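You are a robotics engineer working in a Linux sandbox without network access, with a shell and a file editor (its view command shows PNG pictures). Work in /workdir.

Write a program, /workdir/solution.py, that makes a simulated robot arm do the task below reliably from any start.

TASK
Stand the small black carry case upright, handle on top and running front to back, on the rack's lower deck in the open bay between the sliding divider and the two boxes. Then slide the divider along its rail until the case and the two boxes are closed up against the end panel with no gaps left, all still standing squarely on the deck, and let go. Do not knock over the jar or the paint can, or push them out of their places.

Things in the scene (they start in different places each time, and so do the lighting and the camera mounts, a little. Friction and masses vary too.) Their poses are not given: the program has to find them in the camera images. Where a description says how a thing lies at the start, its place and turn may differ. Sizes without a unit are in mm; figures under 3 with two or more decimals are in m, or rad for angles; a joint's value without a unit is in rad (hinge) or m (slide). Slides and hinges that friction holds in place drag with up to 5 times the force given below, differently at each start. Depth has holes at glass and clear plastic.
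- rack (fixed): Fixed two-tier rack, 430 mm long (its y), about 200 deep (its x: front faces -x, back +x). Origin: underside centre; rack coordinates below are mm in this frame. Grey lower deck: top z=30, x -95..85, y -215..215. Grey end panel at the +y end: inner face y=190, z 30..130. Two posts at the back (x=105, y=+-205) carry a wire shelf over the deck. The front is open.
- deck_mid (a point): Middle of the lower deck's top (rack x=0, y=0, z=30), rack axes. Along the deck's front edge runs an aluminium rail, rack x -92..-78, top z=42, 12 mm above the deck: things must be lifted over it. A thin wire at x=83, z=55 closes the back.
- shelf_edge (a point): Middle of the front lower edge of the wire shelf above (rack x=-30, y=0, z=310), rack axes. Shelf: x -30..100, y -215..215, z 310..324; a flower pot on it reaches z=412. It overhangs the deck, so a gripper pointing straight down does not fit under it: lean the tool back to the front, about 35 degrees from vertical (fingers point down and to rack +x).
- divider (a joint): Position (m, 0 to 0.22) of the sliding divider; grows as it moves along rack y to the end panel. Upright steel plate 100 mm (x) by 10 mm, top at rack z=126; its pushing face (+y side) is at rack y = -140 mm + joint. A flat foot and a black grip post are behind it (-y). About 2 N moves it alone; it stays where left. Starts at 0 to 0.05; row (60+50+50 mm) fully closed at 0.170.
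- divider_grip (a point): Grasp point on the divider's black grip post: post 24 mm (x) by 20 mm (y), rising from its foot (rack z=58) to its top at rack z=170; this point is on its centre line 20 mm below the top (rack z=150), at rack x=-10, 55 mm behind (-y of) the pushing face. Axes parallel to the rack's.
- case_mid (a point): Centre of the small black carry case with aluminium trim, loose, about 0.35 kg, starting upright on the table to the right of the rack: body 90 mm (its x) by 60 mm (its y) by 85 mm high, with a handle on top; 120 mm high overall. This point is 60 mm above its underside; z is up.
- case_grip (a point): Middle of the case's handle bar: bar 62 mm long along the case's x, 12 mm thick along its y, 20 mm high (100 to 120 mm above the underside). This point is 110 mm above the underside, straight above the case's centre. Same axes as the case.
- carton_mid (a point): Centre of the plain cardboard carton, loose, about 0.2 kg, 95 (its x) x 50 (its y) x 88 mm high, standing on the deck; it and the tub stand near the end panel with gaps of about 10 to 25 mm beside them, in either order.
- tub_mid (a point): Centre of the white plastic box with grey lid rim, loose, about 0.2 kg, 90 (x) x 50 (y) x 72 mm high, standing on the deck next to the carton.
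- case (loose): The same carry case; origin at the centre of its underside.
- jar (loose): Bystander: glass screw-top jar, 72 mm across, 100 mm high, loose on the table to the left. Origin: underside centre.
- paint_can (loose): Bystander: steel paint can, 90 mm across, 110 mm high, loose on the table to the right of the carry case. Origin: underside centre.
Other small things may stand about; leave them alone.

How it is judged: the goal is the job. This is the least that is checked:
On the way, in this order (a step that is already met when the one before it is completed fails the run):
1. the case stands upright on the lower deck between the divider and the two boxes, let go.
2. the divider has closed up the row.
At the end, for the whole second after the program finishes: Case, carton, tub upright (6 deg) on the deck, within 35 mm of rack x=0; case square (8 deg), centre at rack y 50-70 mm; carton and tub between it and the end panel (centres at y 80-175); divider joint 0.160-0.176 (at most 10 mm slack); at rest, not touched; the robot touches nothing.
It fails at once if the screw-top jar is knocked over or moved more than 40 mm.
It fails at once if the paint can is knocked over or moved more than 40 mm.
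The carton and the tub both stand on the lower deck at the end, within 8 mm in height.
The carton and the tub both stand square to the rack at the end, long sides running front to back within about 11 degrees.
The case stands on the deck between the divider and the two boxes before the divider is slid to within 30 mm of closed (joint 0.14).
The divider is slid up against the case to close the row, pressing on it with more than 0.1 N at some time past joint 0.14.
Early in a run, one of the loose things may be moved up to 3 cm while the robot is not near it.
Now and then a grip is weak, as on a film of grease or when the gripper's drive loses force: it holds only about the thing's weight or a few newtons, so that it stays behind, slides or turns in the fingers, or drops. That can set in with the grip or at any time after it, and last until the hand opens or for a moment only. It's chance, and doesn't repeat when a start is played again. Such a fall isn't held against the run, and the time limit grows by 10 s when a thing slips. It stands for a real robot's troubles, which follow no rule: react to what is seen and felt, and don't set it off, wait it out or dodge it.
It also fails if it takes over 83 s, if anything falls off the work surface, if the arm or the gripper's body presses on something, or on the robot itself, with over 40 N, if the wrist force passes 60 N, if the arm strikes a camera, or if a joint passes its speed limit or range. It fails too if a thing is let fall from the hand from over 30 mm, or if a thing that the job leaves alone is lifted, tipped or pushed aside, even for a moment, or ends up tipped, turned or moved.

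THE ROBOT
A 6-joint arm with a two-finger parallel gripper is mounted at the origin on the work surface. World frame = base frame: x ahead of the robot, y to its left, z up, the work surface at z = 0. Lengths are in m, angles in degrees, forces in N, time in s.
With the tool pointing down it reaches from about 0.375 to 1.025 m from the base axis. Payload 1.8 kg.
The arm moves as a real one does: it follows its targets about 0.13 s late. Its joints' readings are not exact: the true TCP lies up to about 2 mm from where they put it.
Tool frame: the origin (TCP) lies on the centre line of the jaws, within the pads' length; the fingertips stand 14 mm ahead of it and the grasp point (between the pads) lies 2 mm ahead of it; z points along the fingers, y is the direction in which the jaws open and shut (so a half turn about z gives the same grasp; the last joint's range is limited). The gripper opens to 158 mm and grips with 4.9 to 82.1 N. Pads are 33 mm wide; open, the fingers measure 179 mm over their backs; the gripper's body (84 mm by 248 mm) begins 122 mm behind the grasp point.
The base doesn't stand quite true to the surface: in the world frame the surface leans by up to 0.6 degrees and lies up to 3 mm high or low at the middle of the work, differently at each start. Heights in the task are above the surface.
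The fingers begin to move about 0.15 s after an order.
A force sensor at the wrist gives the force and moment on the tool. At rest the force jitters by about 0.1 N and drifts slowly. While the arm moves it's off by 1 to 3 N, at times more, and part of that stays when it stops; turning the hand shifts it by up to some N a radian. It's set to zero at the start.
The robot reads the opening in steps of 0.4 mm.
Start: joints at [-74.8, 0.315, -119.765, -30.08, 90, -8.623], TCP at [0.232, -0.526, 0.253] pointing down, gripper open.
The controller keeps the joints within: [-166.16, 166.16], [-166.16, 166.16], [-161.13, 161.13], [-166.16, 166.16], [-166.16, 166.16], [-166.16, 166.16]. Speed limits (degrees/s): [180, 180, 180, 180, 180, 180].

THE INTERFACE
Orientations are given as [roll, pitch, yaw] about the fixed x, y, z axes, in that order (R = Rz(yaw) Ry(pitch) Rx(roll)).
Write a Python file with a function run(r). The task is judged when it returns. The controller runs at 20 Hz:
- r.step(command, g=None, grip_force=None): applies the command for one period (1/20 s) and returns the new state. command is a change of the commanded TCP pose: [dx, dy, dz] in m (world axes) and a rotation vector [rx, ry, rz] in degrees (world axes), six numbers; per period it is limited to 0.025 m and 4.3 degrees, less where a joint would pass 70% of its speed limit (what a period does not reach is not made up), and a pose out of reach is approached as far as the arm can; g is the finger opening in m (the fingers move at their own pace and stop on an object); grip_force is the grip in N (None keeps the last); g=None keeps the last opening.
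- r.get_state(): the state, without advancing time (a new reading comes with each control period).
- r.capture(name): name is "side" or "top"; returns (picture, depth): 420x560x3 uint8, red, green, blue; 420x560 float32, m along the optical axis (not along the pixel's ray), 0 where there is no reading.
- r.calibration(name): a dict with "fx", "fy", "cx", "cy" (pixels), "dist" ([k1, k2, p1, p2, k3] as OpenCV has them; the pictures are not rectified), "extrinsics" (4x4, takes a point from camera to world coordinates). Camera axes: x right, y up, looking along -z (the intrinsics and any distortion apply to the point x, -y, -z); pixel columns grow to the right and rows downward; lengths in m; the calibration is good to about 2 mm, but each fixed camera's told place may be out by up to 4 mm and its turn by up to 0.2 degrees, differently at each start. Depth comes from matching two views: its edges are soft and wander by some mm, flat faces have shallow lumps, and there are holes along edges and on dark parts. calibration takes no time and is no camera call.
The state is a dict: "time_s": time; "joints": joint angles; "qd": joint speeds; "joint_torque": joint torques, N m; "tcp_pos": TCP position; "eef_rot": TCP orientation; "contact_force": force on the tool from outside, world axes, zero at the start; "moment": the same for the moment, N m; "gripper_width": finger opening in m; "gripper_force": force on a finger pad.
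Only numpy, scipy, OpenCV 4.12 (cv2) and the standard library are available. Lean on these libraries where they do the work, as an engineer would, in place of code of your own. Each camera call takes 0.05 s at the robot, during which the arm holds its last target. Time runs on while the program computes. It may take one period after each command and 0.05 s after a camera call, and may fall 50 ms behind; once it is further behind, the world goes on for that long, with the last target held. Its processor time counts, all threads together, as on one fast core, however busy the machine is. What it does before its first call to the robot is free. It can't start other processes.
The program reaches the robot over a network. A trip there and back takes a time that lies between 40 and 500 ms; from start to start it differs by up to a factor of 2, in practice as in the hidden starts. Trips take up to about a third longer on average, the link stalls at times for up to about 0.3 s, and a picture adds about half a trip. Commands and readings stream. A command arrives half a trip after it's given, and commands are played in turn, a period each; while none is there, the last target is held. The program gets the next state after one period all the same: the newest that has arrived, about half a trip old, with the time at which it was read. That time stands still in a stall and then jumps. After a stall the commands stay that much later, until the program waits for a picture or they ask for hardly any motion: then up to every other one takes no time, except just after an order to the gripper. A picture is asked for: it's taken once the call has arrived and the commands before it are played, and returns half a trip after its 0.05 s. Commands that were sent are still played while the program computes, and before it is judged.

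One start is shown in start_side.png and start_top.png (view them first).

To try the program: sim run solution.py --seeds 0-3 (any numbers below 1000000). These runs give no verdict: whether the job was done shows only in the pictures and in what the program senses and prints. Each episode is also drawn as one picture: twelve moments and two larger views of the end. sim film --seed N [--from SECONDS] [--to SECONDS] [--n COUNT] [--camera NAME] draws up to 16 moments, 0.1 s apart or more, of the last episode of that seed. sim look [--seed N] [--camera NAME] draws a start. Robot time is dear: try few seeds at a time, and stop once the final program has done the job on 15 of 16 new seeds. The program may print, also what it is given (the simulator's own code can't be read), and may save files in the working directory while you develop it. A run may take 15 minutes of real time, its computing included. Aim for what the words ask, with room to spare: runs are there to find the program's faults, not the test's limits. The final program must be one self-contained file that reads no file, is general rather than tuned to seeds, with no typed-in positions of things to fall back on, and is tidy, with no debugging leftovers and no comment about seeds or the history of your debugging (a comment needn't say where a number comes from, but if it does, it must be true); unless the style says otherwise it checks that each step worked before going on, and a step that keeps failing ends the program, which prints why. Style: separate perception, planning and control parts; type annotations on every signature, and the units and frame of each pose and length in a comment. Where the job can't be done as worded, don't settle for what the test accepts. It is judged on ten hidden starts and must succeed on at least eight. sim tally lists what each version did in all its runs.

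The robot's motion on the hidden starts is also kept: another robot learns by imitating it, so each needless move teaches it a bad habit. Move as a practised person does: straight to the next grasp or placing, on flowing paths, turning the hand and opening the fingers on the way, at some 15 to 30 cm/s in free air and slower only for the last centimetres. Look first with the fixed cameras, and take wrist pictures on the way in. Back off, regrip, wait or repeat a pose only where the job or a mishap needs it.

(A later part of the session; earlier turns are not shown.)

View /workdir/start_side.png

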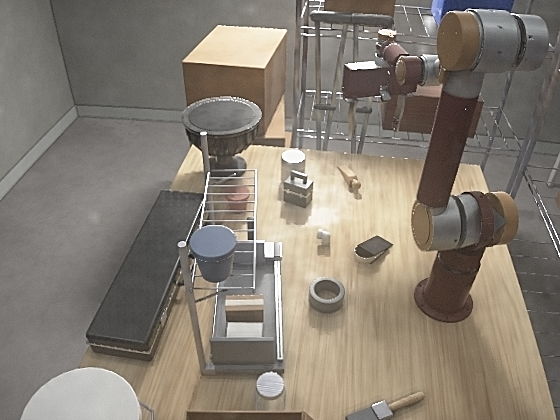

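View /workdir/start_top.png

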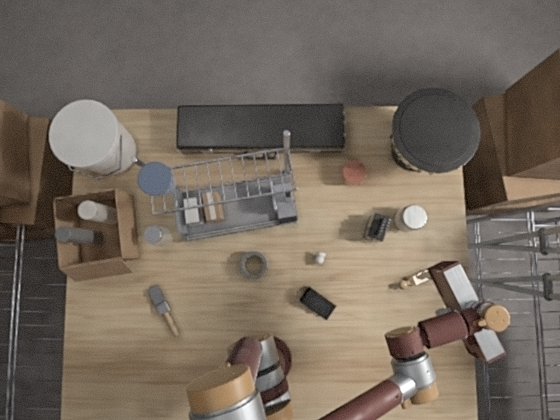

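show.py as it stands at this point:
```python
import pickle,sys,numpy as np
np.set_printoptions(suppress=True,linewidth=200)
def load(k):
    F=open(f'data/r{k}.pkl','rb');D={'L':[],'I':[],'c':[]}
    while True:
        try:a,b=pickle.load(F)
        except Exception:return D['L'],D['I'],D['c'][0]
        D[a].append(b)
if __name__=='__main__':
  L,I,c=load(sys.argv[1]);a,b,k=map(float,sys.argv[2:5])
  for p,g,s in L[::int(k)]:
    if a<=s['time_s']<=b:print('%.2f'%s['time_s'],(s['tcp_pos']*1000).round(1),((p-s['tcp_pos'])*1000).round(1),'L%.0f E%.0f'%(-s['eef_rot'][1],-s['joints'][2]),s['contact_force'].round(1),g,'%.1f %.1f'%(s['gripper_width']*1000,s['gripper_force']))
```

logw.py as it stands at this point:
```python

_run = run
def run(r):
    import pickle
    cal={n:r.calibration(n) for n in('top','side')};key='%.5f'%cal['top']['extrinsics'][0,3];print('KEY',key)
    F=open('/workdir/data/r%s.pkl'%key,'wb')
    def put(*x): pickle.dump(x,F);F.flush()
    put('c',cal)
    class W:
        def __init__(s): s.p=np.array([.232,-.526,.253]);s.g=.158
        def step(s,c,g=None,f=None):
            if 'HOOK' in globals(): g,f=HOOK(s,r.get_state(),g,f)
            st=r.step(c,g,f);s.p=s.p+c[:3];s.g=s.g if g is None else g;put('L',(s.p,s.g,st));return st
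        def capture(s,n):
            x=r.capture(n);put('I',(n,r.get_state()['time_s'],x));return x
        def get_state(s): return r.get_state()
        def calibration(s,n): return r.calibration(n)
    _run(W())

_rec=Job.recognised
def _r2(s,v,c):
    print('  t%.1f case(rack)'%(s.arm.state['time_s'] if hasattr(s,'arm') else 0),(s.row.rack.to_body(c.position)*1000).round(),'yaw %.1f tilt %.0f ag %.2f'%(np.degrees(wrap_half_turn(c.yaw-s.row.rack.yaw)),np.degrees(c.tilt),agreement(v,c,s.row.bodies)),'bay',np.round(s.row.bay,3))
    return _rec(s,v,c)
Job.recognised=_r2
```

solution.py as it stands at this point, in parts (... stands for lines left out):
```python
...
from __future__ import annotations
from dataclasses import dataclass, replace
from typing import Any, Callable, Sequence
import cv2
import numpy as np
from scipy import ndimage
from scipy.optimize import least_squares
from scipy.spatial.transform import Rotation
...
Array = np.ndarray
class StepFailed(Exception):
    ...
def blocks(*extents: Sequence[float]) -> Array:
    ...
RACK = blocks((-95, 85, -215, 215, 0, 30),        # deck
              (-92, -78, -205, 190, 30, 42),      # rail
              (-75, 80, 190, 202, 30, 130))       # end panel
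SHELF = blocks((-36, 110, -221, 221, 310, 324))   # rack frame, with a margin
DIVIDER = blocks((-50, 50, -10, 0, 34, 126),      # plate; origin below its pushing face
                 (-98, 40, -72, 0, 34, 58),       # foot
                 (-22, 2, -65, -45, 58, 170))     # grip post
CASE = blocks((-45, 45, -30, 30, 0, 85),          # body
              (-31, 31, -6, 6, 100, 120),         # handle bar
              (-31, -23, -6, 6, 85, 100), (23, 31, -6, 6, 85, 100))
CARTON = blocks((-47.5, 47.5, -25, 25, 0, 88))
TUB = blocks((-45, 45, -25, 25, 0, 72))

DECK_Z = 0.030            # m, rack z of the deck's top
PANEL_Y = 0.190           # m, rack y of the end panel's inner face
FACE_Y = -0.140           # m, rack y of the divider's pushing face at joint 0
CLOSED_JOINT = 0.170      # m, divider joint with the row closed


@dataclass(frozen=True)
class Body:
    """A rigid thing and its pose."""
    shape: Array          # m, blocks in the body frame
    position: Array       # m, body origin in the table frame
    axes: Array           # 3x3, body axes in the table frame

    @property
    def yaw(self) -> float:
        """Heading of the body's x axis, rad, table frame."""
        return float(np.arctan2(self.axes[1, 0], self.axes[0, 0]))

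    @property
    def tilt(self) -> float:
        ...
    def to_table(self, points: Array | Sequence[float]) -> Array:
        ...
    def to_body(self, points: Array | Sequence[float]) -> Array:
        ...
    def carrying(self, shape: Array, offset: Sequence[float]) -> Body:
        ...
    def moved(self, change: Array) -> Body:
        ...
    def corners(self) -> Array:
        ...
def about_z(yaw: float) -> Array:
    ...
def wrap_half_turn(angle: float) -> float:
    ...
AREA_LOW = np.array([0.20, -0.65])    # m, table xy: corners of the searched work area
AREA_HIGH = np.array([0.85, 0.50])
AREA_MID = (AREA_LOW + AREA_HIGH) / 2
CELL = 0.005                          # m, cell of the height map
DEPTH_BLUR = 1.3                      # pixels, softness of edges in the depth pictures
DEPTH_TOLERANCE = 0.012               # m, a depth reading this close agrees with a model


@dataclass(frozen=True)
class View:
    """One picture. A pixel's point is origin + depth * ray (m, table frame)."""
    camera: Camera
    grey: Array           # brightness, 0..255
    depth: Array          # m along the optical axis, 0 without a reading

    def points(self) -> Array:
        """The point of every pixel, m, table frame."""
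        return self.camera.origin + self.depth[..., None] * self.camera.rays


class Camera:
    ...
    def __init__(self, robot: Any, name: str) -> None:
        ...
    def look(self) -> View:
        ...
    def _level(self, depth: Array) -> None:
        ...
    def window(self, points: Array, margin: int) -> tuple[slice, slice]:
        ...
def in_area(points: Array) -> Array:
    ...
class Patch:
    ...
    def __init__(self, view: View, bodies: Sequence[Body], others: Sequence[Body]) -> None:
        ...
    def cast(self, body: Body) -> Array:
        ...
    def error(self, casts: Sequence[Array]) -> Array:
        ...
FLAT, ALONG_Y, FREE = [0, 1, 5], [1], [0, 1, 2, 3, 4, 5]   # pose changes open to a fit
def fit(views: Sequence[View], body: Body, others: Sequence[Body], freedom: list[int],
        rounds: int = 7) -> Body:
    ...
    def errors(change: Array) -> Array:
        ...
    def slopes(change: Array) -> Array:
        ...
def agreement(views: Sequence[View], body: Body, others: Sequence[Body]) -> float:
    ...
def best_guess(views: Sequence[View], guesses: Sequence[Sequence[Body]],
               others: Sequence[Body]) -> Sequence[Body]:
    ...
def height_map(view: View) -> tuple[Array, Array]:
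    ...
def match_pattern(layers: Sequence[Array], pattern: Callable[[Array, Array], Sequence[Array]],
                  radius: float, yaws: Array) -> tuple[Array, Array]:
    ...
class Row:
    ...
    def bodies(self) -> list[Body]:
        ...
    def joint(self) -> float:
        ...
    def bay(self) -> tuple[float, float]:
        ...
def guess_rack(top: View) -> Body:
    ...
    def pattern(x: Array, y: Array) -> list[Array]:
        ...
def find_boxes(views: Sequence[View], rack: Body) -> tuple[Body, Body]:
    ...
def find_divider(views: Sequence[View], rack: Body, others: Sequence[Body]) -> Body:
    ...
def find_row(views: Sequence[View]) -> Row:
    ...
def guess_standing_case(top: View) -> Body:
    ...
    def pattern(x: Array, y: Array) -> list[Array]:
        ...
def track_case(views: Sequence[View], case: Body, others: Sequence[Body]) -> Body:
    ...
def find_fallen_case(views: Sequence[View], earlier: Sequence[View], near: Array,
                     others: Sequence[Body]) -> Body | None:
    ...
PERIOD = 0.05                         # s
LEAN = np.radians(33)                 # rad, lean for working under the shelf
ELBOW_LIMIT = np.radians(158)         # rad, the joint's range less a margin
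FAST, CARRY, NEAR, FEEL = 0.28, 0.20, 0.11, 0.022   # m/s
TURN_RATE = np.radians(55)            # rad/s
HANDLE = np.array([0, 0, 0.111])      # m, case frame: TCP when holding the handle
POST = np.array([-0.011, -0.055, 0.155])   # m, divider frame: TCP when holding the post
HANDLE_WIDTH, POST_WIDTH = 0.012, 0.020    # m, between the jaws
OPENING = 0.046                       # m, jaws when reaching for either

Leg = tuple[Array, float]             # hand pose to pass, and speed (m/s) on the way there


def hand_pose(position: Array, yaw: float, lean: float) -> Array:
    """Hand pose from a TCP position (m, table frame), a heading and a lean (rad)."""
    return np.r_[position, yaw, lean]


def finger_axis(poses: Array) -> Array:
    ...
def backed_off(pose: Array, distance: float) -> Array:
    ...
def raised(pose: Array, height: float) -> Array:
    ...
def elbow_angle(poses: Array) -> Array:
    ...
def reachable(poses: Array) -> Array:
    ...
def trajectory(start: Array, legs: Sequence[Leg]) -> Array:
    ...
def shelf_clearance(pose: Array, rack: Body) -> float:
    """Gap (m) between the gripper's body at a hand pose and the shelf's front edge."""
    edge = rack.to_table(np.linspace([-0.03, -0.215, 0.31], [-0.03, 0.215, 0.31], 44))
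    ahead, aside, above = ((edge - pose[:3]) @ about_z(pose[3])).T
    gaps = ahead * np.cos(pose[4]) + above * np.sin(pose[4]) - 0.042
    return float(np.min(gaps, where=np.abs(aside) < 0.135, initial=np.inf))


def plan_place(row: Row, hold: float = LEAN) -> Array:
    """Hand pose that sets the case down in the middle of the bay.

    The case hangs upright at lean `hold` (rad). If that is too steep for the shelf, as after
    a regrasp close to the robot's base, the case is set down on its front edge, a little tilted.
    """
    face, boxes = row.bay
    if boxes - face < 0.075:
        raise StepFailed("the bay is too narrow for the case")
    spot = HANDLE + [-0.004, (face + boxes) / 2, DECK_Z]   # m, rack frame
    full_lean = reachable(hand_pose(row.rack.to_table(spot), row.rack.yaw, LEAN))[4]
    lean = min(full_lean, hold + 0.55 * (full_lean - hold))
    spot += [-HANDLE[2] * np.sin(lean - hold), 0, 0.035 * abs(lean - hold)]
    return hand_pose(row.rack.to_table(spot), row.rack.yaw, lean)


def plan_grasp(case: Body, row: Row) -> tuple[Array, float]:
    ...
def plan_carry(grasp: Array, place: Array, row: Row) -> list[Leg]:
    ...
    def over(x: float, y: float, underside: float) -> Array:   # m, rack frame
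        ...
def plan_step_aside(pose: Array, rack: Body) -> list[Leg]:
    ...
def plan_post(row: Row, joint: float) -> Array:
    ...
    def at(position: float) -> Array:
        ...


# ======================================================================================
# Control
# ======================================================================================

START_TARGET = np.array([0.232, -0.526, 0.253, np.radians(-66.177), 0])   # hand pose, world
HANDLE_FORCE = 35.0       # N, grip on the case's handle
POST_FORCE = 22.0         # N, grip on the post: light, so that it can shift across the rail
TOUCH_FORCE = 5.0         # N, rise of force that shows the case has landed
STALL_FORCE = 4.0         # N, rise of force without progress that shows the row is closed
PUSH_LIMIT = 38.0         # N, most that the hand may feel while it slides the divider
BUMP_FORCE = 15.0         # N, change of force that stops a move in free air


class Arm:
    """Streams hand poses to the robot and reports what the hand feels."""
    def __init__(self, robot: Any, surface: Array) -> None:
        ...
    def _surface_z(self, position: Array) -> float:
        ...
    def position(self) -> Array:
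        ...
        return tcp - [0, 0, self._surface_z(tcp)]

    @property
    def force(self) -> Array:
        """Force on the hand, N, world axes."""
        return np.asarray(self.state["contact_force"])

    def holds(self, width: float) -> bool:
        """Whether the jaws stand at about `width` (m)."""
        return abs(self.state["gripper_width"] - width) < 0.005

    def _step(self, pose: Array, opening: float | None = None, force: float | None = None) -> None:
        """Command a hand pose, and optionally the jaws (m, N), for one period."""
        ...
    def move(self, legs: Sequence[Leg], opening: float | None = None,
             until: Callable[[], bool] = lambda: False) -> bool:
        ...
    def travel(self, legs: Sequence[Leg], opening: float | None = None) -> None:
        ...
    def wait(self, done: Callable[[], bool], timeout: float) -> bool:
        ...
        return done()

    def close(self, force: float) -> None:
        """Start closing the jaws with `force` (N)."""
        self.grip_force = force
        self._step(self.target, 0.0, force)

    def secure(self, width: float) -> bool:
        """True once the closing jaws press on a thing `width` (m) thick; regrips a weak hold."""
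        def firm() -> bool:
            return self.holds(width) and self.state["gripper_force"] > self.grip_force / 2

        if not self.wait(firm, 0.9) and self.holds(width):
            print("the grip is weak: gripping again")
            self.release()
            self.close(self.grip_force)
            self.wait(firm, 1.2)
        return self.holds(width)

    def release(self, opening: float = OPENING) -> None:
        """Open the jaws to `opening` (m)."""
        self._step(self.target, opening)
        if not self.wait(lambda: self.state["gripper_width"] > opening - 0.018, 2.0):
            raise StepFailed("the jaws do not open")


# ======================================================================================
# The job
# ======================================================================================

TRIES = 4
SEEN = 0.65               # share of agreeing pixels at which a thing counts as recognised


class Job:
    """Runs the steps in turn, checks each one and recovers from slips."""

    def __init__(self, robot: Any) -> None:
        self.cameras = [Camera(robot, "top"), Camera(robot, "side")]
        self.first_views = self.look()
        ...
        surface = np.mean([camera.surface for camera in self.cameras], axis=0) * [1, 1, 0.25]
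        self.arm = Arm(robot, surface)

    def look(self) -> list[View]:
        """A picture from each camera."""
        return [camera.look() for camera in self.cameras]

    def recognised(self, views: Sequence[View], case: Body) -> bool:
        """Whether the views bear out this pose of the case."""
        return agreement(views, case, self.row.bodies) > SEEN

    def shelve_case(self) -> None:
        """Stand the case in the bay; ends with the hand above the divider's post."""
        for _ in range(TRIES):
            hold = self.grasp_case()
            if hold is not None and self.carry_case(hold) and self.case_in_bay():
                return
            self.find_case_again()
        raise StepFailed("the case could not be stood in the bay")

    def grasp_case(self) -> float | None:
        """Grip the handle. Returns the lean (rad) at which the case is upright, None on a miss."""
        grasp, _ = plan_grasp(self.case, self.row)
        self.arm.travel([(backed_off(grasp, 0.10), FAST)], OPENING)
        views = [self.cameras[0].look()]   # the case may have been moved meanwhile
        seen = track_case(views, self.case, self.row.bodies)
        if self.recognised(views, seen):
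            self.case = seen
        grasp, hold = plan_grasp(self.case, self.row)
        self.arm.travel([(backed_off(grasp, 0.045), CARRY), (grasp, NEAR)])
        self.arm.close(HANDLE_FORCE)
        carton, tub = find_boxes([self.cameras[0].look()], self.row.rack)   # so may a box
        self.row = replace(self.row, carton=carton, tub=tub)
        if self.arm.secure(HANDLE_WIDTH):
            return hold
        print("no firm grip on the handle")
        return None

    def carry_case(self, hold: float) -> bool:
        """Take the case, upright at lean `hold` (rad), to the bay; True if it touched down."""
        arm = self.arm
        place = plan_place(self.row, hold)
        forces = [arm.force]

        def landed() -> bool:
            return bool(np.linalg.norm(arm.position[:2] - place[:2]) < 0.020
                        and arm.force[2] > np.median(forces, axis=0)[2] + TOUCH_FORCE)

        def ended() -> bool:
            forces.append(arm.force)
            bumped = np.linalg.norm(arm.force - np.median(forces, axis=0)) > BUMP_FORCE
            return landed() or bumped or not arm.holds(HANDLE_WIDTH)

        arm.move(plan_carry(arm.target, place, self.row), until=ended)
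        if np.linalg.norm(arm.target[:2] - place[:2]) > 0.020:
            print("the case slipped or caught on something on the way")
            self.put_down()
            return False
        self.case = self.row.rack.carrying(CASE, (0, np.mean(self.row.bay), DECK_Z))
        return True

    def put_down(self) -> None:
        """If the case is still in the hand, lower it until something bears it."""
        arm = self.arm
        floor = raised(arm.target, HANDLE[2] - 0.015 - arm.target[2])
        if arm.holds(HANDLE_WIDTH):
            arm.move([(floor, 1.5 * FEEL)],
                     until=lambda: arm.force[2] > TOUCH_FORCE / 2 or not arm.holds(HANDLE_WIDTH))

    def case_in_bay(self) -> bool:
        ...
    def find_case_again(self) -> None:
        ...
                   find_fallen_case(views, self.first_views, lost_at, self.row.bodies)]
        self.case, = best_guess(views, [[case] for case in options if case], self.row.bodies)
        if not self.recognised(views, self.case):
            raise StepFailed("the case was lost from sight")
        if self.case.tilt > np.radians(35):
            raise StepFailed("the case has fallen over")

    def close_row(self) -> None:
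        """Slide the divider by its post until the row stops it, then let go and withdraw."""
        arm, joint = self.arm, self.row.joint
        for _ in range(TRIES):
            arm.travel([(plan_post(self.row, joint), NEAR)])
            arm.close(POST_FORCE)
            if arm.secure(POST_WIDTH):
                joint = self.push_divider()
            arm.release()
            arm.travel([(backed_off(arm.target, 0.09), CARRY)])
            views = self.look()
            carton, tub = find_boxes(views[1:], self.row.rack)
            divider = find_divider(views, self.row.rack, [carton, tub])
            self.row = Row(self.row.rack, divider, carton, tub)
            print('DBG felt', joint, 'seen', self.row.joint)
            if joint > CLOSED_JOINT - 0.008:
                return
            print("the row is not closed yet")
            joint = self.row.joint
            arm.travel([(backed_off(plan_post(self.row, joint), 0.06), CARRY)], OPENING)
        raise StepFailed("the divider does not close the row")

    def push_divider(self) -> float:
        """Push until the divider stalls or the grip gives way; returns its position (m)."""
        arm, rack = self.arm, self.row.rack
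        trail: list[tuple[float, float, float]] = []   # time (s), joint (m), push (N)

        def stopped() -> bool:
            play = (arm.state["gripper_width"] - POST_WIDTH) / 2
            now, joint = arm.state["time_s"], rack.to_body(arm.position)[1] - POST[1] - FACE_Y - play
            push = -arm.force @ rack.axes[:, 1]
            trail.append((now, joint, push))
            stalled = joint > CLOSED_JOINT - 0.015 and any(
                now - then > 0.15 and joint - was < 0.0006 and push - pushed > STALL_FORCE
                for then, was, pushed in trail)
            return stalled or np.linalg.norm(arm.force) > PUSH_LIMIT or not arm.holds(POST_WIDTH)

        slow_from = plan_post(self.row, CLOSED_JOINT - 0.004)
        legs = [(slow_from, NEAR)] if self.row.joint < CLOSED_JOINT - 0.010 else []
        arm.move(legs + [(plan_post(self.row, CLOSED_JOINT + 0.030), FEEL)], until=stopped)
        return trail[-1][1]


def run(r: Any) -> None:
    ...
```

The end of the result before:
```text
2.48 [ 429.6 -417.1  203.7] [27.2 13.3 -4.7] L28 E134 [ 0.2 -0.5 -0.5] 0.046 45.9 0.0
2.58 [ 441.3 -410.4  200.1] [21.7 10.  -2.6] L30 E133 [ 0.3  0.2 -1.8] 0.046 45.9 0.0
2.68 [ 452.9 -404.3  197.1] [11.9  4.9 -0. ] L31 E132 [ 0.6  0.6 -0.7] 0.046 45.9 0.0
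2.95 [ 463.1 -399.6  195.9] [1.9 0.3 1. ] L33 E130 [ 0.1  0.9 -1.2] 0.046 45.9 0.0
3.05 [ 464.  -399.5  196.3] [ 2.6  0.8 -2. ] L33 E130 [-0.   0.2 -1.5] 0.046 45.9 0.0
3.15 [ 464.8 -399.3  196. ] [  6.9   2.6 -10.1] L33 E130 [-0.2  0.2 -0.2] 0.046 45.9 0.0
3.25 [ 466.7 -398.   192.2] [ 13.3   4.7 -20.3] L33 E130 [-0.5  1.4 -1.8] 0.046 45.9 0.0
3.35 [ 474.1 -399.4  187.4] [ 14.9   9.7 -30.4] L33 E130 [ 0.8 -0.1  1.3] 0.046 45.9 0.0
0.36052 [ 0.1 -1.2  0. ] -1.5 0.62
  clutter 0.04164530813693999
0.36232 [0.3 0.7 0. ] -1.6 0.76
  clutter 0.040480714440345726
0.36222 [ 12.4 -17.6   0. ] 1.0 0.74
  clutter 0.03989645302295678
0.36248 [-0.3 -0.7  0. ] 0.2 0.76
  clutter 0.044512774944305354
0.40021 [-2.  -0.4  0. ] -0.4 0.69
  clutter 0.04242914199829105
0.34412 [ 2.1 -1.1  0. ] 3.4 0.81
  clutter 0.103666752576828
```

```bash
cd /workdir; cat > ed.py <<'E'
s=open('solution.py').read()
def between(a,b,new):
    global s
    i=s.index(a);j=s.index(b,i) if b else len(s);s=s[:i]+new+s[j:]
def rep(a,b):
    global s
    assert s.count(a)==1,a;s=s.replace(a,b)
def save(): open('solution.py','w').write(s)
E
cat > edit2.py <<'E'
from ed import *
between('    def secure(','# =====','''    def secure(self, width: float) -> bool:
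        """True once the closing jaws press on a thing `width` (m) thick; regrips a weak hold."""
        def firm() -> bool:
            return (self.wait(lambda: self.width < width + 0.005, 1.5) and
                    self.wait(lambda: self.state["gripper_force"] > self.grip_force / 2, 0.3))

        if not firm() and self.holds(width):
            print("the grip is weak: gripping again")
            self.release()
            self.close(self.grip_force)
            firm()
        return self.holds(width)

    def release(self) -> None:
        """Open the jaws clear of what they hold."""
        opening = float(np.clip(self.width + 0.026, OPENING, FULL_OPENING))
        self._step(self.target, opening, HANDLE_FORCE)
        if not self.wait(lambda: self.width > opening - 0.018, 2.0):
            raise StepFailed("the jaws do not open")


''')
rep('''    def holds(self''','''    @property
    def width(self) -> float:
        """Opening of the jaws, m."""
        return float(self.state["gripper_width"])

    def holds(self''')
rep('abs(self.state["gripper_width"] - width)','abs(self.width - width)')
rep('(arm.state["gripper_width"] - POST_WIDTH)','(arm.width - POST_WIDTH)')
rep('HANDLE_FORCE = 35.0 ','FULL_OPENING = 0.158      # m\nHANDLE_FORCE = 35.0 ')
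rep('def plan_place(row: Row, hold: float = LEAN) -> Array:','def plan_place(row: Row, hold: Hold = Hold()) -> Array:')
rep('''    The case hangs upright at lean `hold` (rad). If that is too steep for the shelf, as after
    a regrasp close to the robot's base, the case is set down on its front edge, a little tilted.''','''    If the hold is too steep for the shelf, as after a regrasp close to the robot's base,
    the case is set down on its front edge, a little tilted.''')
rep('''HANDLE + [-0.004, (face''','''HANDLE + [-0.005, (face''')
between('    lean = min(full_lean, hold +','    return hand_pose(row.rack.to_table(spot)','''    lean = min(full_lean, hold.lean + 0.55 * (full_lean - hold.lean))
    tilt = lean - hold.lean
    spot += [-HANDLE[2] * np.sin(tilt) - max(hold.ahead, -0.003), 0, 0.035 * abs(tilt)]
''')
rep('def hand_pose(','''@dataclass(frozen=True)
class Hold:
    """How the case sits in the hand."""
    lean: float = LEAN    # rad, the hand's lean at which the case is upright
    ahead: float = 0.0    # m, from the TCP to the handle's middle, along the hand's heading


def hand_pose(''')
between('    def grasp_case(','        arm = self.arm\n        place','''    def grasp_case(self) -> Hold | None:
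        """Grip the handle; None on a miss. Looks again close up, as things may have been moved."""
        arm, top = self.arm, self.cameras[0]
        grasp, _ = plan_grasp(self.case, self.row)
        arm.travel([(backed_off(grasp, 0.100), FAST), (backed_off(grasp, 0.052), CARRY)], OPENING)
        views = [top.look()]
        self.case = track_case(views, self.case, self.row.bodies)
        if not self.recognised(views, self.case, GLIMPSED):
            print("the case is not where it was")
            return None
        grasp, lean = plan_grasp(self.case, self.row)
        if not arm.reach([(backed_off(grasp, 0.045), NEAR), (grasp, 0.8 * NEAR)]):
            print("the fingers met something on the way to the handle")
            return None
        arm.close(HANDLE_FORCE)
        views = [top.look()]
        self.row = Row(self.row.rack, self.row.divider, *find_boxes(views, self.row.rack))
        handle = track_case(views, self.case, self.row.bodies).to_table(HANDLE)
        ahead = float((handle - grasp[:3]) @ about_z(grasp[3])[:, 0])
        if arm.secure(HANDLE_WIDTH) and abs(ahead) < 0.018:
            return Hold(lean, ahead)
        print("no good grip on the handle")
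        return None

    def carry_case(self, hold: Hold) -> bool:
        """Take the case to the bay and set it down; False if it did not get there."""
''')
between('    def recognised(','    def shelve_case','''    def recognised(self, views: Sequence[View], case: Body, share: float = SEEN) -> bool:
        """Whether the views bear out this pose of the case."""
        return agreement(views, case, self.row.bodies) > share

''')
rep("counts as recognised\n","counts as recognised\nGLIMPSED = 0.40           # the same with the fingers over it\n")
rep('''    def wait(''','''    def reach(self, legs: Sequence[Leg]) -> bool:
        """Move in around a thing; False, after halting, if the fingers met something."""
        start = self.force
        return not self.move(
            legs, until=lambda: bool(np.linalg.norm(self.force - start) > BUMP_FORCE / 2))

    def wait(''')
between('    def close_row(','    def push_divider','''    def close_row(self) -> None:
        """Slide the divider by its post until the row stops it, then let go and withdraw."""
        arm, rack = self.arm, self.row.rack
        for _ in range(TRIES):
            felt = self.row.joint
            if arm.reach([(plan_post(self.row, self.row.joint), NEAR)]):
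                arm.close(POST_FORCE)
                if arm.secure(POST_WIDTH):
                    felt = self.push_divider()
                arm.release()
            arm.travel([(backed_off(arm.target, 0.08), CARRY)])
            views = self.look()
            boxes = find_boxes(views, rack)
            self.row = Row(rack, find_divider(views, rack, boxes), *boxes)
            if (felt + self.row.joint) / 2 > CLOSED_JOINT - 0.006:
                self.check_row(views)
                return
            print("the row is not closed yet")
            arm.travel([(backed_off(plan_post(self.row, self.row.joint), 0.06), CARRY)], OPENING)
        raise StepFailed("the divider does not close the row")

    def check_row(self, views: Sequence[View]) -> None:
        """See that the case and the boxes stand in line between the divider and the end panel."""
        rack = self.row.rack
        expected = rack.carrying(CASE, (0, FACE_Y + CLOSED_JOINT + 0.030, DECK_Z))
        self.case = track_case(views, expected, self.row.bodies)
        places = rack.to_body([self.case.position, self.row.carton.position, self.row.tub.position])
        if (not self.recognised(views, self.case) or np.abs(places[:, 0]).max() > 0.035
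                or self.row.joint > CLOSED_JOINT + 0.008):
            raise StepFailed("the divider is home, but the row does not stand in line")

''')
rep("STALL_FORCE = 4.0","STALL_FORCE = 5.0")
rep("PANEL_Y = 0.190           # m, rack y of the end panel's inner face\n","")
save()
E
python3 edit2.py
cat >> logw.py <<'E'
_pd=Job.push_divider
def _p2(s):
    j=_pd(s);print('  felt %.4f width %.3f'%(j,s.arm.width));return j
Job.push_divider=_p2
E
cat > hook.py <<'E'

def HOOK(w,st,g,f):
    # emulated drop: the jaws part briefly once the carried case has travelled DROP metres
    if not hasattr(w,'n'): w.n=-1;w.d=0;w.last=None
    if w.n<0 and st['gripper_force']>20 and w.g==0:
        if w.last is not None: w.d+=np.linalg.norm(w.p-w.last)
        w.last=w.p
        if w.d>DROP[w.key]: w.n=0;print('  EMULATED DROP',st['time_s']);return .0135,f
    elif 0<=w.n<5:
        w.n+=1
        if w.n==5 and w.g==.0135 and g is None: return 0.,f
    return g,f
E
sed -i 's/s.g=.158$/s.g=.158;s.key=key/' logw.py
(cat solution.py logw.py hook.py; echo "DROP={'0.36858':.2,'0.36492':.36,'0.36052':.40,'0.36232':.27}") > dev.py; sim run dev.py --seeds 0-3
```

```text
seed 0: stopped at 3.05 s: the program stopped with an error, or used up its computing time (3.05 s, 0.38 s of it while the program computed)
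  peaks (forces smoothed over 0.04 s; joint_speed as a share of its limit): {'wrist_N': 2.07, 'joint_speed': 0.24}
  printed:
    Traceback (most recent call last):
      File "/workdir/dev.py", line 930, in run
        _run(W())
        ~~~~^^^^^
      File "/workdir/dev.py", line 908, in run
        job.shelve_case()
        ~~~~~~~~~~~~~~~^^
      File "/workdir/dev.py", line 762, in shelve_case
        hold = self.grasp_case()
      File "/workdir/dev.py", line 775, in grasp_case
        if not self.recognised(views, self.case, GLIMPSED):
               ~~~~~~~~~~~~~~~^^^^^^^^^^^^^^^^^^^^^^^^^^^^
    TypeError: _r2() takes 3 positional arguments but 4 were given
    KEY 0.36858
      t0.0 case(rack) [  -6. -406.    0.] yaw 10.5 tilt 0 ag 0.95 bay [-0.101  0.048]
seed 1: stopped at 3.08 s: the program stopped with an error, or used up its computing time (3.08 s, 0.39 s of it while the program computed)
  peaks (forces smoothed over 0.04 s; joint_speed as a share of its limit): {'wrist_N': 2.73, 'joint_speed': 0.23}
  printed:
    Traceback (most recent call last):
      File "/workdir/dev.py", line 930, in run
        _run(W())
        ~~~~^^^^^
      File "/workdir/dev.py", line 908, in run
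        job.shelve_case()
        ~~~~~~~~~~~~~~~^^
      File "/workdir/dev.py", line 762, in shelve_case
        hold = self.grasp_case()
      File "/workdir/dev.py", line 775, in grasp_case
        if not self.recognised(views, self.case, GLIMPSED):
               ~~~~~~~~~~~~~~~^^^^^^^^^^^^^^^^^^^^^^^^^^^^
    TypeError: _r2() takes 3 positional arguments but 4 were given
    KEY 0.36492
      t0.0 case(rack) [-114. -421.    0.] yaw -5.5 tilt 0 ag 0.90 bay [-0.125  0.052]
seed 2: stopped at 3.23 s: the program stopped with an error, or used up its computing time (3.23 s, 0.39 s of it while the program computed)
  peaks (forces smoothed over 0.04 s; joint_speed as a share of its limit): {'wrist_N': 2.14, 'joint_speed': 0.22}
  printed:
    Traceback (most recent call last):
      File "/workdir/dev.py", line 930, in run
        _run(W())
        ~~~~^^^^^
      File "/workdir/dev.py", line 908, in run
        job.shelve_case()
        ~~~~~~~~~~~~~~~^^
      File "/workdir/dev.py", line 762, in shelve_case
        hold = self.grasp_case()
      File "/workdir/dev.py", line 775, in grasp_case
        if not self.recognised(views, self.case, GLIMPSED):
               ~~~~~~~~~~~~~~~^^^^^^^^^^^^^^^^^^^^^^^^^^^^
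    TypeError: _r2() takes 3 positional arguments but 4 were given
    KEY 0.36052
      t0.0 case(rack) [ -12. -359.    0.] yaw 17.1 tilt 0 ag 0.88 bay [-0.112  0.042]
seed 3: stopped at 2.96 s: the program stopped with an error, or used up its computing time (2.96 s, 0.38 s of it while the program computed)
  peaks (forces smoothed over 0.04 s; joint_speed as a share of its limit): {'wrist_N': 2.57, 'joint_speed': 0.26}
  printed:
    Traceback (most recent call last):
      File "/workdir/dev.py", line 930, in run
        _run(W())
        ~~~~^^^^^
      File "/workdir/dev.py", line 908, in run
        job.shelve_case()
        ~~~~~~~~~~~~~~~^^
      File "/workdir/dev.py", line 762, in shelve_case
        hold = self.grasp_case()
      File "/workdir/dev.py", line 775, in grasp_case
        if not self.recognised(views, self.case, GLIMPSED):
               ~~~~~~~~~~~~~~~^^^^^^^^^^^^^^^^^^^^^^^^^^^^
    TypeError: _r2() takes 3 positional arguments but 4 were given
    KEY 0.36232
      t0.0 case(rack) [-140. -336.    0.] yaw 0.5 tilt 0 ag 0.88 bay [-0.138  0.039]
seed 0 drawn, picture: /workdir/pics/film_21_0.png
seed 1 drawn, picture: /workdir/pics/film_21_1.png
seed 2 drawn, picture: /workdir/pics/film_21_2.png
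seed 3 drawn, picture: /workdir/pics/film_21_3.png
4 run
```

```bash
cd /workdir; sed -i 's/def _r2(s,v,c):/def _r2(s,v,c,*a):/; s/_rec(s,v,c)$/_rec(s,v,c,*a)/' logw.py
(cat solution.py logw.py hook.py; echo "DROP={'0.36858':.2,'0.36492':.36,'0.36052':.40,'0.36232':.27}") > dev.py; sim run dev.py --seeds 0-3
```

```text
seed 0: ran (16.35 s, 0.92 s of it while the program computed)
  peaks (forces smoothed over 0.04 s; joint_speed as a share of its limit): {'wrist_N': 7.65, 'joint_speed': 0.25}
  printed:
    KEY 0.36858
      t0.0 case(rack) [  -6. -406.    0.] yaw 10.5 tilt 0 ag 0.95 bay [-0.101  0.048]
      t2.8 case(rack) [  -5. -406.    0.] yaw 11.4 tilt 0 ag 0.93 bay [-0.101  0.048]
    the case slipped or caught on something on the way
      t7.4 case(rack) [ -15. -408.    0.] yaw 11.6 tilt 0 ag 0.92 bay [-0.101  0.044]
      t9.2 case(rack) [ -16. -407.    0.] yaw 12.1 tilt 0 ag 0.91 bay [-0.101  0.044]
      EMULATED DROP 11.3917
    the case slipped or caught on something on the way
      t14.1 case(rack) [ -13. -427.   30.] yaw 9.7 tilt 91 ag 0.98 bay [-0.101  0.047]
    stopped: the case has fallen over
seed 1: ran (17.47 s, 1.22 s of it while the program computed)
  peaks (forces smoothed over 0.04 s; joint_speed as a share of its limit): {'wrist_N': 6.54, 'joint_speed': 0.39}
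  printed:
    KEY 0.36492
      t0.0 case(rack) [-114. -421.    0.] yaw -5.5 tilt 0 ag 0.90 bay [-0.125  0.052]
      t2.8 case(rack) [-113. -421.    0.] yaw -3.1 tilt 0 ag 0.90 bay [-0.125  0.052]
    no good grip on the handle
      t6.3 case(rack) [ -93. -422.   -2.] yaw -3.4 tilt 2 ag 0.91 bay [-0.125  0.049]
      t8.4 case(rack) [ -94. -422.   -2.] yaw -1.6 tilt 2 ag 0.91 bay [-0.125  0.049]
      EMULATED DROP 11.9667
    the case slipped or caught on something on the way
      t15.2 case(rack) [-117. -122.   34.] yaw -22.0 tilt 55 ag 0.93 bay [-0.125  0.049]
    stopped: the case has fallen over
seed 2: ran (25.81 s, 0.78 s of it while the program computed)
  peaks (forces smoothed over 0.04 s; joint_speed as a share of its limit): {'wrist_N': 21.31, 'joint_speed': 0.52}
  printed:
    KEY 0.36052
      t0.0 case(rack) [ -12. -359.    0.] yaw 17.1 tilt 0 ag 0.88 bay [-0.112  0.042]
      t2.8 case(rack) [   1. -347.    0.] yaw 23.1 tilt 0 ag 0.93 bay [-0.112  0.042]
      EMULATED DROP 6.9583
    the case slipped or caught on something on the way
      t10.4 case(rack) [-59. -21.  36.] yaw -2.7 tilt 10 ag 0.91 bay [-0.112  0.043]
      t13.4 case(rack) [-47. -21.  34.] yaw -0.0 tilt 10 ag 0.89 bay [-0.112  0.043]
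      t18.4 case(rack) [-23. -25.  30.] yaw 4.8 tilt 0 ag 0.86 bay [-0.112  0.048]
      felt 0.1660 width 0.020
      t23.8 case(rack) [-21.  61.  30.] yaw 1.8 tilt 0 ag 0.97 bay [0.029 0.074]
    done: the row is closed
seed 3: ran (11.57 s, 0.88 s of it while the program computed)
  peaks (forces smoothed over 0.04 s; joint_speed as a share of its limit): {'wrist_N': 7.81, 'joint_speed': 0.45}
  printed:
    KEY 0.36232
      t0.0 case(rack) [-140. -336.    0.] yaw 0.5 tilt 0 ag 0.88 bay [-0.138  0.039]
      t2.7 case(rack) [-120. -344.    0.] yaw -1.0 tilt 0 ag 0.93 bay [-0.138  0.039]
      EMULATED DROP 6.15
    the case slipped or caught on something on the way
      t9.3 case(rack) [-137.  -72.   39.] yaw -45.5 tilt 87 ag 0.88 bay [-0.138  0.046]
    stopped: the case has fallen over
seed 0 drawn, picture: /workdir/pics/film_25_0.png
seed 1 drawn, picture: /workdir/pics/film_25_1.png
seed 2 drawn, picture: /workdir/pics/film_25_2.png
seed 3 drawn, picture: /workdir/pics/film_25_3.png
4 run
```

```bash
cd /workdir; python3 show.py 0.36858 3.6 5.6 1;  python3 show.py 0.36858 11.2 12.2 1; echo; python3 show.py 0.36492 2.5 4.5 2; sim film --seed 1 --from 2.4 --to 3.9 --n 16 --camera top; sim film --seed 0 --from 11.3 --to 12.8 --n 16 --camera side
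```

View /workdir/pics/film_25_3.png

```text
3.64 [ 484.  -381.7  135.9] [ 10.7   0.1 -16.9] L33 E139 [-1.3 -0.4 -1.3] 0.046 45.9 0.0
3.69 [ 486.6 -381.4  132.1] [ 10.1  -0.1 -16.3] L33 E139 [-0.8 -0.7 -0.2] 0.046 45.9 0.0
3.75 [ 489.4 -381.2  127.7] [  9.   -0.3 -14.5] L33 E139 [-0.7 -0.2 -0.6] 0.046 45.9 0.0
3.80 [ 491.7 -381.2  123.8] [  8.   -0.2 -12.5] L33 E139 [-0.4 -0.5  0. ] 0.046 45.9 0.0
3.85 [ 493.9 -381.2  120.1] [  6.6  -0.2 -10.1] L33 E138 [-0.1 -0.4 -0.3] 0.046 45.9 0.0
3.89 [ 495.6 -381.2  117.3] [ 5.2 -0.2 -7.9] L33 E138 [-0.3 -0.2 -1.1] 0.046 45.9 0.0
3.95 [ 497.7 -381.1  113.8] [ 3.3 -0.3 -4.6] L33 E138 [-0.5  0.1 -1. ] 0.046 45.9 0.0
3.99 [ 498.9 -381.1  111.8] [ 2.1 -0.4 -2.6] L33 E138 [-0.6  0.3 -0.5] 0.046 45.9 0.0
4.04 [ 500. -381.  110.] [ 1.1 -0.4 -0.9] L33 E138 [-0.5 -0.2 -0.5] 0.0 45.9 0.0
4.32 [ 501.5 -381.5  109. ] [-0.4  0.1  0.2] L33 E137 [-0.6 -0.2 -0.3] 0.0 37.6 0.0
4.35 [ 501.4 -381.5  108.9] [-0.4  0.1  0.3] L33 E137 [-0.8 -0.3 -0.5] 0.0 29.8 0.0
4.41 [ 501.4 -381.5  108.9] [-0.4  0.1  0.3] L33 E137 [-0.9 -0.2 -0.4] 0.0 13.3 0.2
4.46 [ 501.5 -381.3  109. ] [-0.5 -0.1  0.2] L33 E137 [-0.7  0.4 -0. ] 0.0 11.8 35.0
4.52 [ 501.5 -381.4  108.9] [-0.5 -0.1  0.4] L33 E137 [-0.8 -0.  -0.1] 0.0 11.8 35.0
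4.57 [ 501.5 -381.3  108.9] [-0.5 -0.1  1.3] L33 E137 [-0.8 -0.1 -0.2] 0.0 11.8 35.0
4.61 [ 501.5 -381.4  108.9] [-0.5 -0.1  3.5] L33 E137 [-0.4 -0.1 -0.3] 0.0 11.8 35.0
4.66 [ 501.5 -381.4  108.9] [-0.5  0.   7.5] L33 E137 [-0.4 -0.3 -0.3] 0.0 11.8 34.4
4.71 [ 501.5 -381.4  108.9] [-0.5 -0.  13.5] L33 E137 [-0.4 -0.2 -0.3] 0.0 11.8 34.3
4.76 [ 501.5 -381.4  108.9] [-0.4 -0.  21.3] L33 E137 [-0.2 -0.2 -0.4] 0.0 11.8 34.3
4.82 [ 501.1 -381.3  109.1] [-0.  -0.2 30.2] L33 E138 [ 0.8 -0.2 -3.5] 0.0 11.8 34.3
4.86 [ 500.1 -381.2  110.1] [ 0.8 -0.1 38.8] L33 E138 [-0.2 -0.6 -5.5] 0.0 11.8 34.3
4.91 [ 500.  -381.2  114.2] [ 0.8  0.8 43.9] L33 E138 [ 0.5 -0.7 -5.2] 0.0 11.8 34.3
4.97 [ 500.6 -381.1  122.4] [-0.4  2.9 43.6] L33 E138 [ 0.6  0.1 -3.1] 0.0 11.8 34.3
5.01 [ 500.6 -381.3  128.6] [-1.3  6.9 43.6] L33 E138 [ 1.4 -1.1 -3.8] 0.0 11.8 34.3
5.06 [ 499.8 -381.2  136.6] [-2.  12.6 39.9] L33 E138 [-1.  -1.6 -5. ] 0.0 11.4 34.2
5.11 [ 500.1 -380.6  146.2] [-4.2 19.6 32.8] L33 E138 [-2.5 -0.8 -3.1] 0.0 7.8 0.0
5.17 [ 501.2 -380.6  159.1] [-7.5 28.4 21.2] L33 E138 [-1.5 -2.9 -1.2] 0.0 2.4 0.0
5.21 [ 501.7 -379.9  167.3] [-6.2 20.6  7.7] L33 E138 [ 0.  -2.5 -0. ] 0.0 0.8 0.0
5.27 [ 501.5 -376.9  176.4] [-4.1 10.5 -6.8] L33 E138 [ 0.5 -3.4  1.7] 0.0 0.4 0.0
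5.32 [ 500.2 -370.8  180.9] [ -0.9  -2.6 -16.5] L33 E139 [ 0.1 -1.8  1.2] 0.0 0.4 0.0
5.37 [ 498.3 -362.4  181.3] [  2.9 -18.2 -22.2] L33 E140 [-2.6  2.6  1.9] 0.0 0.4 0.0
5.42 [ 498.1 -358.3  178.8] [  3.1 -22.3 -19.7] L33 E140 [ 0.2  6.1 -0.8] 0.046 0.4 0.0
5.47 [ 497.2 -362.6  174.7] [  4.  -18.  -15.7] L33 E140 [-3.8 -1.1  1.7] 0.046 0.4 0.0
5.52 [ 499.3 -365.7  169. ] [  1.9 -14.9  -9.9] L33 E139 [-1.   0.3  1.2] 0.046 0.4 0.0
5.57 [ 500.8 -370.2  162.6] [  0.4 -10.3  -3.5] L33 E138 [ 0.5 -0.9 -1. ] 0.046 0.4 0.0
11.23 [ 489.3 -380.   109.2] [ 1.2 -0.2 39.8] L33 E139 [-0.8  0.6 -6.4] 0.0 11.8 35.0
11.29 [ 488.  -379.7  112.4] [ 2.2  0.4 45.7] L32 E139 [-2.3 -0.6 -8.6] 0.0 11.8 35.0
11.34 [ 488.7 -379.6  119.5] [ 1.1  2.5 46.5] L33 E139 [-0.8 -0.3 -7. ] 0.0 11.8 35.0
11.39 [ 489.3 -379.6  128.4] [-0.3  6.4 43.8] L33 E139 [ 0.2 -0.5 -5.2] 0.0 11.8 35.0
11.43 [ 488.8 -379.6  135.7] [-1.1 12.3 40.8] L33 E139 [-0.6 -1.3 -6.7] 0.0135 11.8 35.0
11.48 [ 488.4 -379.3  144.7] [-2.3 19.6 34.3] L33 E139 [-1.2 -0.8 -6.9] 0.0135 11.8 35.0
11.53 [ 488.8 -378.5  154.4] [-4.7 27.6 25.9] L33 E139 [-1.2 -1.2 -5.8] 0.0135 11.8 35.0
11.58 [ 489.6 -377.5  164.1] [-7.6 36.2 16.8] L33 E139 [-0.6 -0.6 -5. ] 0.0135 11.8 35.0
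11.64 [ 489.8 -375.1  174. ] [-9.8 43.6  7.4] L33 E139 [ 0.2 -3.9 -0.6] 0.0135 11.8 35.0
11.68 [ 489.5 -370.4  178.8] [-11.6  48.7   3. ] L33 E140 [-1.1 -3.3  2.7] 0.0 12.5 0.1
11.73 [ 488.5 -361.9  181.3] [-12.7  50.    0.9] L33 E140 [ 1.4 -2.7  1.3] 0.0 13.3 0.0
11.79 [ 485.4 -351.   181.4] [-11.7  48.8   1.3] L33 E142 [-1.7 -1.4 -0.4] 0.0 13.3 0.0
11.83 [ 483.6 -342.8  181.5] [-11.9  50.5   1.5] L33 E143 [-1.7 -1.2 -0.7] 0.0 13.3 0.0
11.88 [ 481.8 -333.   182.2] [-12.2  50.3   1.3] L33 E144 [-0.9 -1.2 -1. ] 0.0 13.3 0.0
11.93 [ 479.7 -323.3  182.7] [-12.2  50.5   1.3] L33 E145 [ 0.7 -1.5 -0.2] 0.0 11.4 0.0
11.99 [ 477.2 -311.9  183.1] [-11.9  48.8   1.3] L33 E147 [-0.6 -0.4 -0.6] 0.0 3.5 0.0
12.04 [ 475.3 -302.   183.6] [-7.5 29.2  0.5] L33 E148 [-0.9 -0.5 -0.9] 0.0 1.2 0.0
12.09 [ 473.3 -292.3  184.1] [-3.1  9.7 -0.2] L33 E149 [ 0.  -0.1 -0.8] 0.0 0.4 0.0
12.13 [ 471.6 -284.2  184.6] [ 0.9 -8.2 -0.9] L33 E150 [-0.3 -0.5 -0.9] 0.0 0.4 0.0
12.19 [ 469.8 -273.   185. ] [  5.1 -29.2  -1.7] L33 E151 [-1.9  4.1  0.6] 0.0 0.4 0.0

2.57 [ 431.2 -336.   191.9] [ 25.7  10.5 -31. ] L32 E147 [-0.3  1.7 -1.2] 0.046 45.9 0.0
2.67 [ 442.4 -330.4  179.2] [ 17.7   5.2 -23.3] L32 E147 [0.2 1.1 0.9] 0.046 45.9 0.0
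2.77 [ 450.2 -325.5  162.6] [10.5  0.4 -7.6] L32 E147 [-0.4  1.4 -1.6] 0.046 45.9 0.0
3.09 [ 459.6 -325.6  154.7] [ 1.4  0.4 -0.1] L33 E146 [-0.3  1.  -1.2] 0.046 45.9 0.0
3.18 [ 460.2 -325.6  154.9] [ 2.8  0.4 -2.8] L33 E146 [-0.3  1.  -1. ] 0.046 45.9 0.0
3.29 [ 460.9 -325.4  154.7] [ 6.   0.4 -7.9] L33 E146 [-0.3  1.4 -1.1] 0.046 45.9 0.0
3.39 [ 462.9 -325.7  153.3] [  8.9   1.  -13.7] L33 E146 [-0.5  0.7 -0.4] 0.046 45.9 0.0
3.49 [ 466.1 -325.4  148.1] [ 10.5   1.2 -16. ] L33 E146 [-0.6  0.5 -1.4] 0.046 45.9 0.0
3.59 [ 470.7 -325.1  141.2] [ 10.7   1.5 -16.5] L33 E145 [-0.4  0.7 -1.7] 0.046 45.9 0.0
3.69 [ 475.7 -324.4  133.6] [ 10.    1.2 -15.6] L33 E145 [-0.9  0.6 -1.7] 0.046 45.9 0.0
3.78 [ 480.4 -323.4  126.7] [  8.3   0.6 -13.3] L33 E144 [ 0.2  1.5 -0.9] 0.046 45.9 0.0
3.89 [ 485.3 -322.7  119. ] [ 4.6  0.  -7.5] L33 E144 [-0.4  0.8 -1.4] 0.046 45.9 0.0
3.99 [ 488.2 -322.4  113.4] [ 1.8 -0.3 -2.2] L33 E144 [-0.7  1.1 -1.7] 0.046 45.9 0.0
4.32 [ 490.4 -323.4  111.2] [-0.4  0.7  0.1] L33 E143 [-0.5 -0.3 -0.7] 0.0 35.7 0.2
4.42 [ 490.3 -323.8  111.3] [-0.3  1.1 -0.1] L33 E143 [ 0.2 -2.2 -0.6] 0.0 12.2 33.7
picture: /workdir/pics/part_1_1.png
picture: /workdir/pics/part_2_0.png
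```

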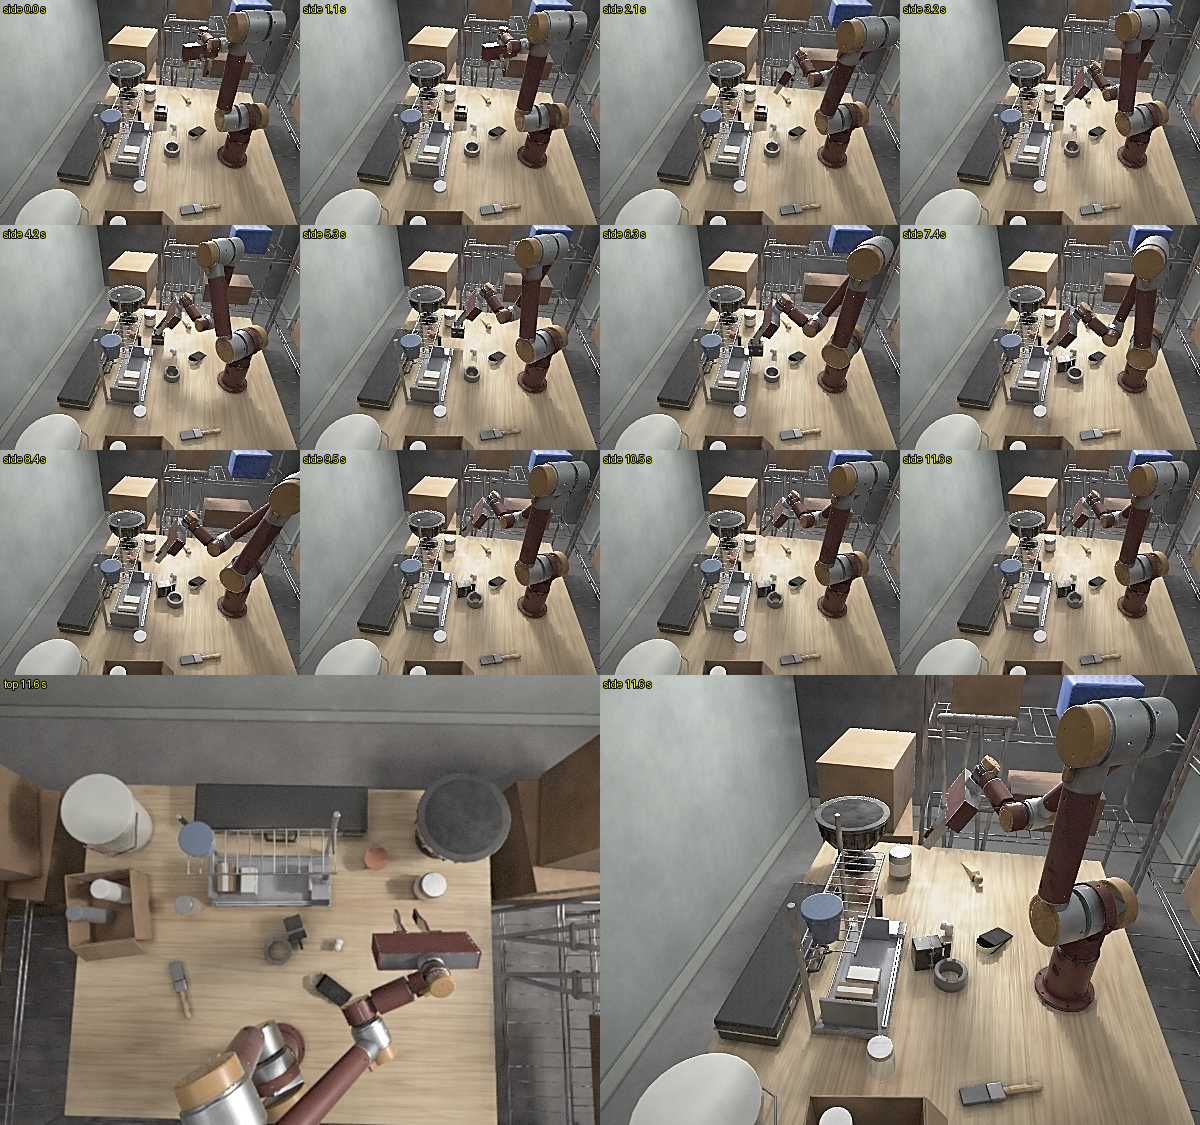

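View /workdir/pics/part_1_1.png

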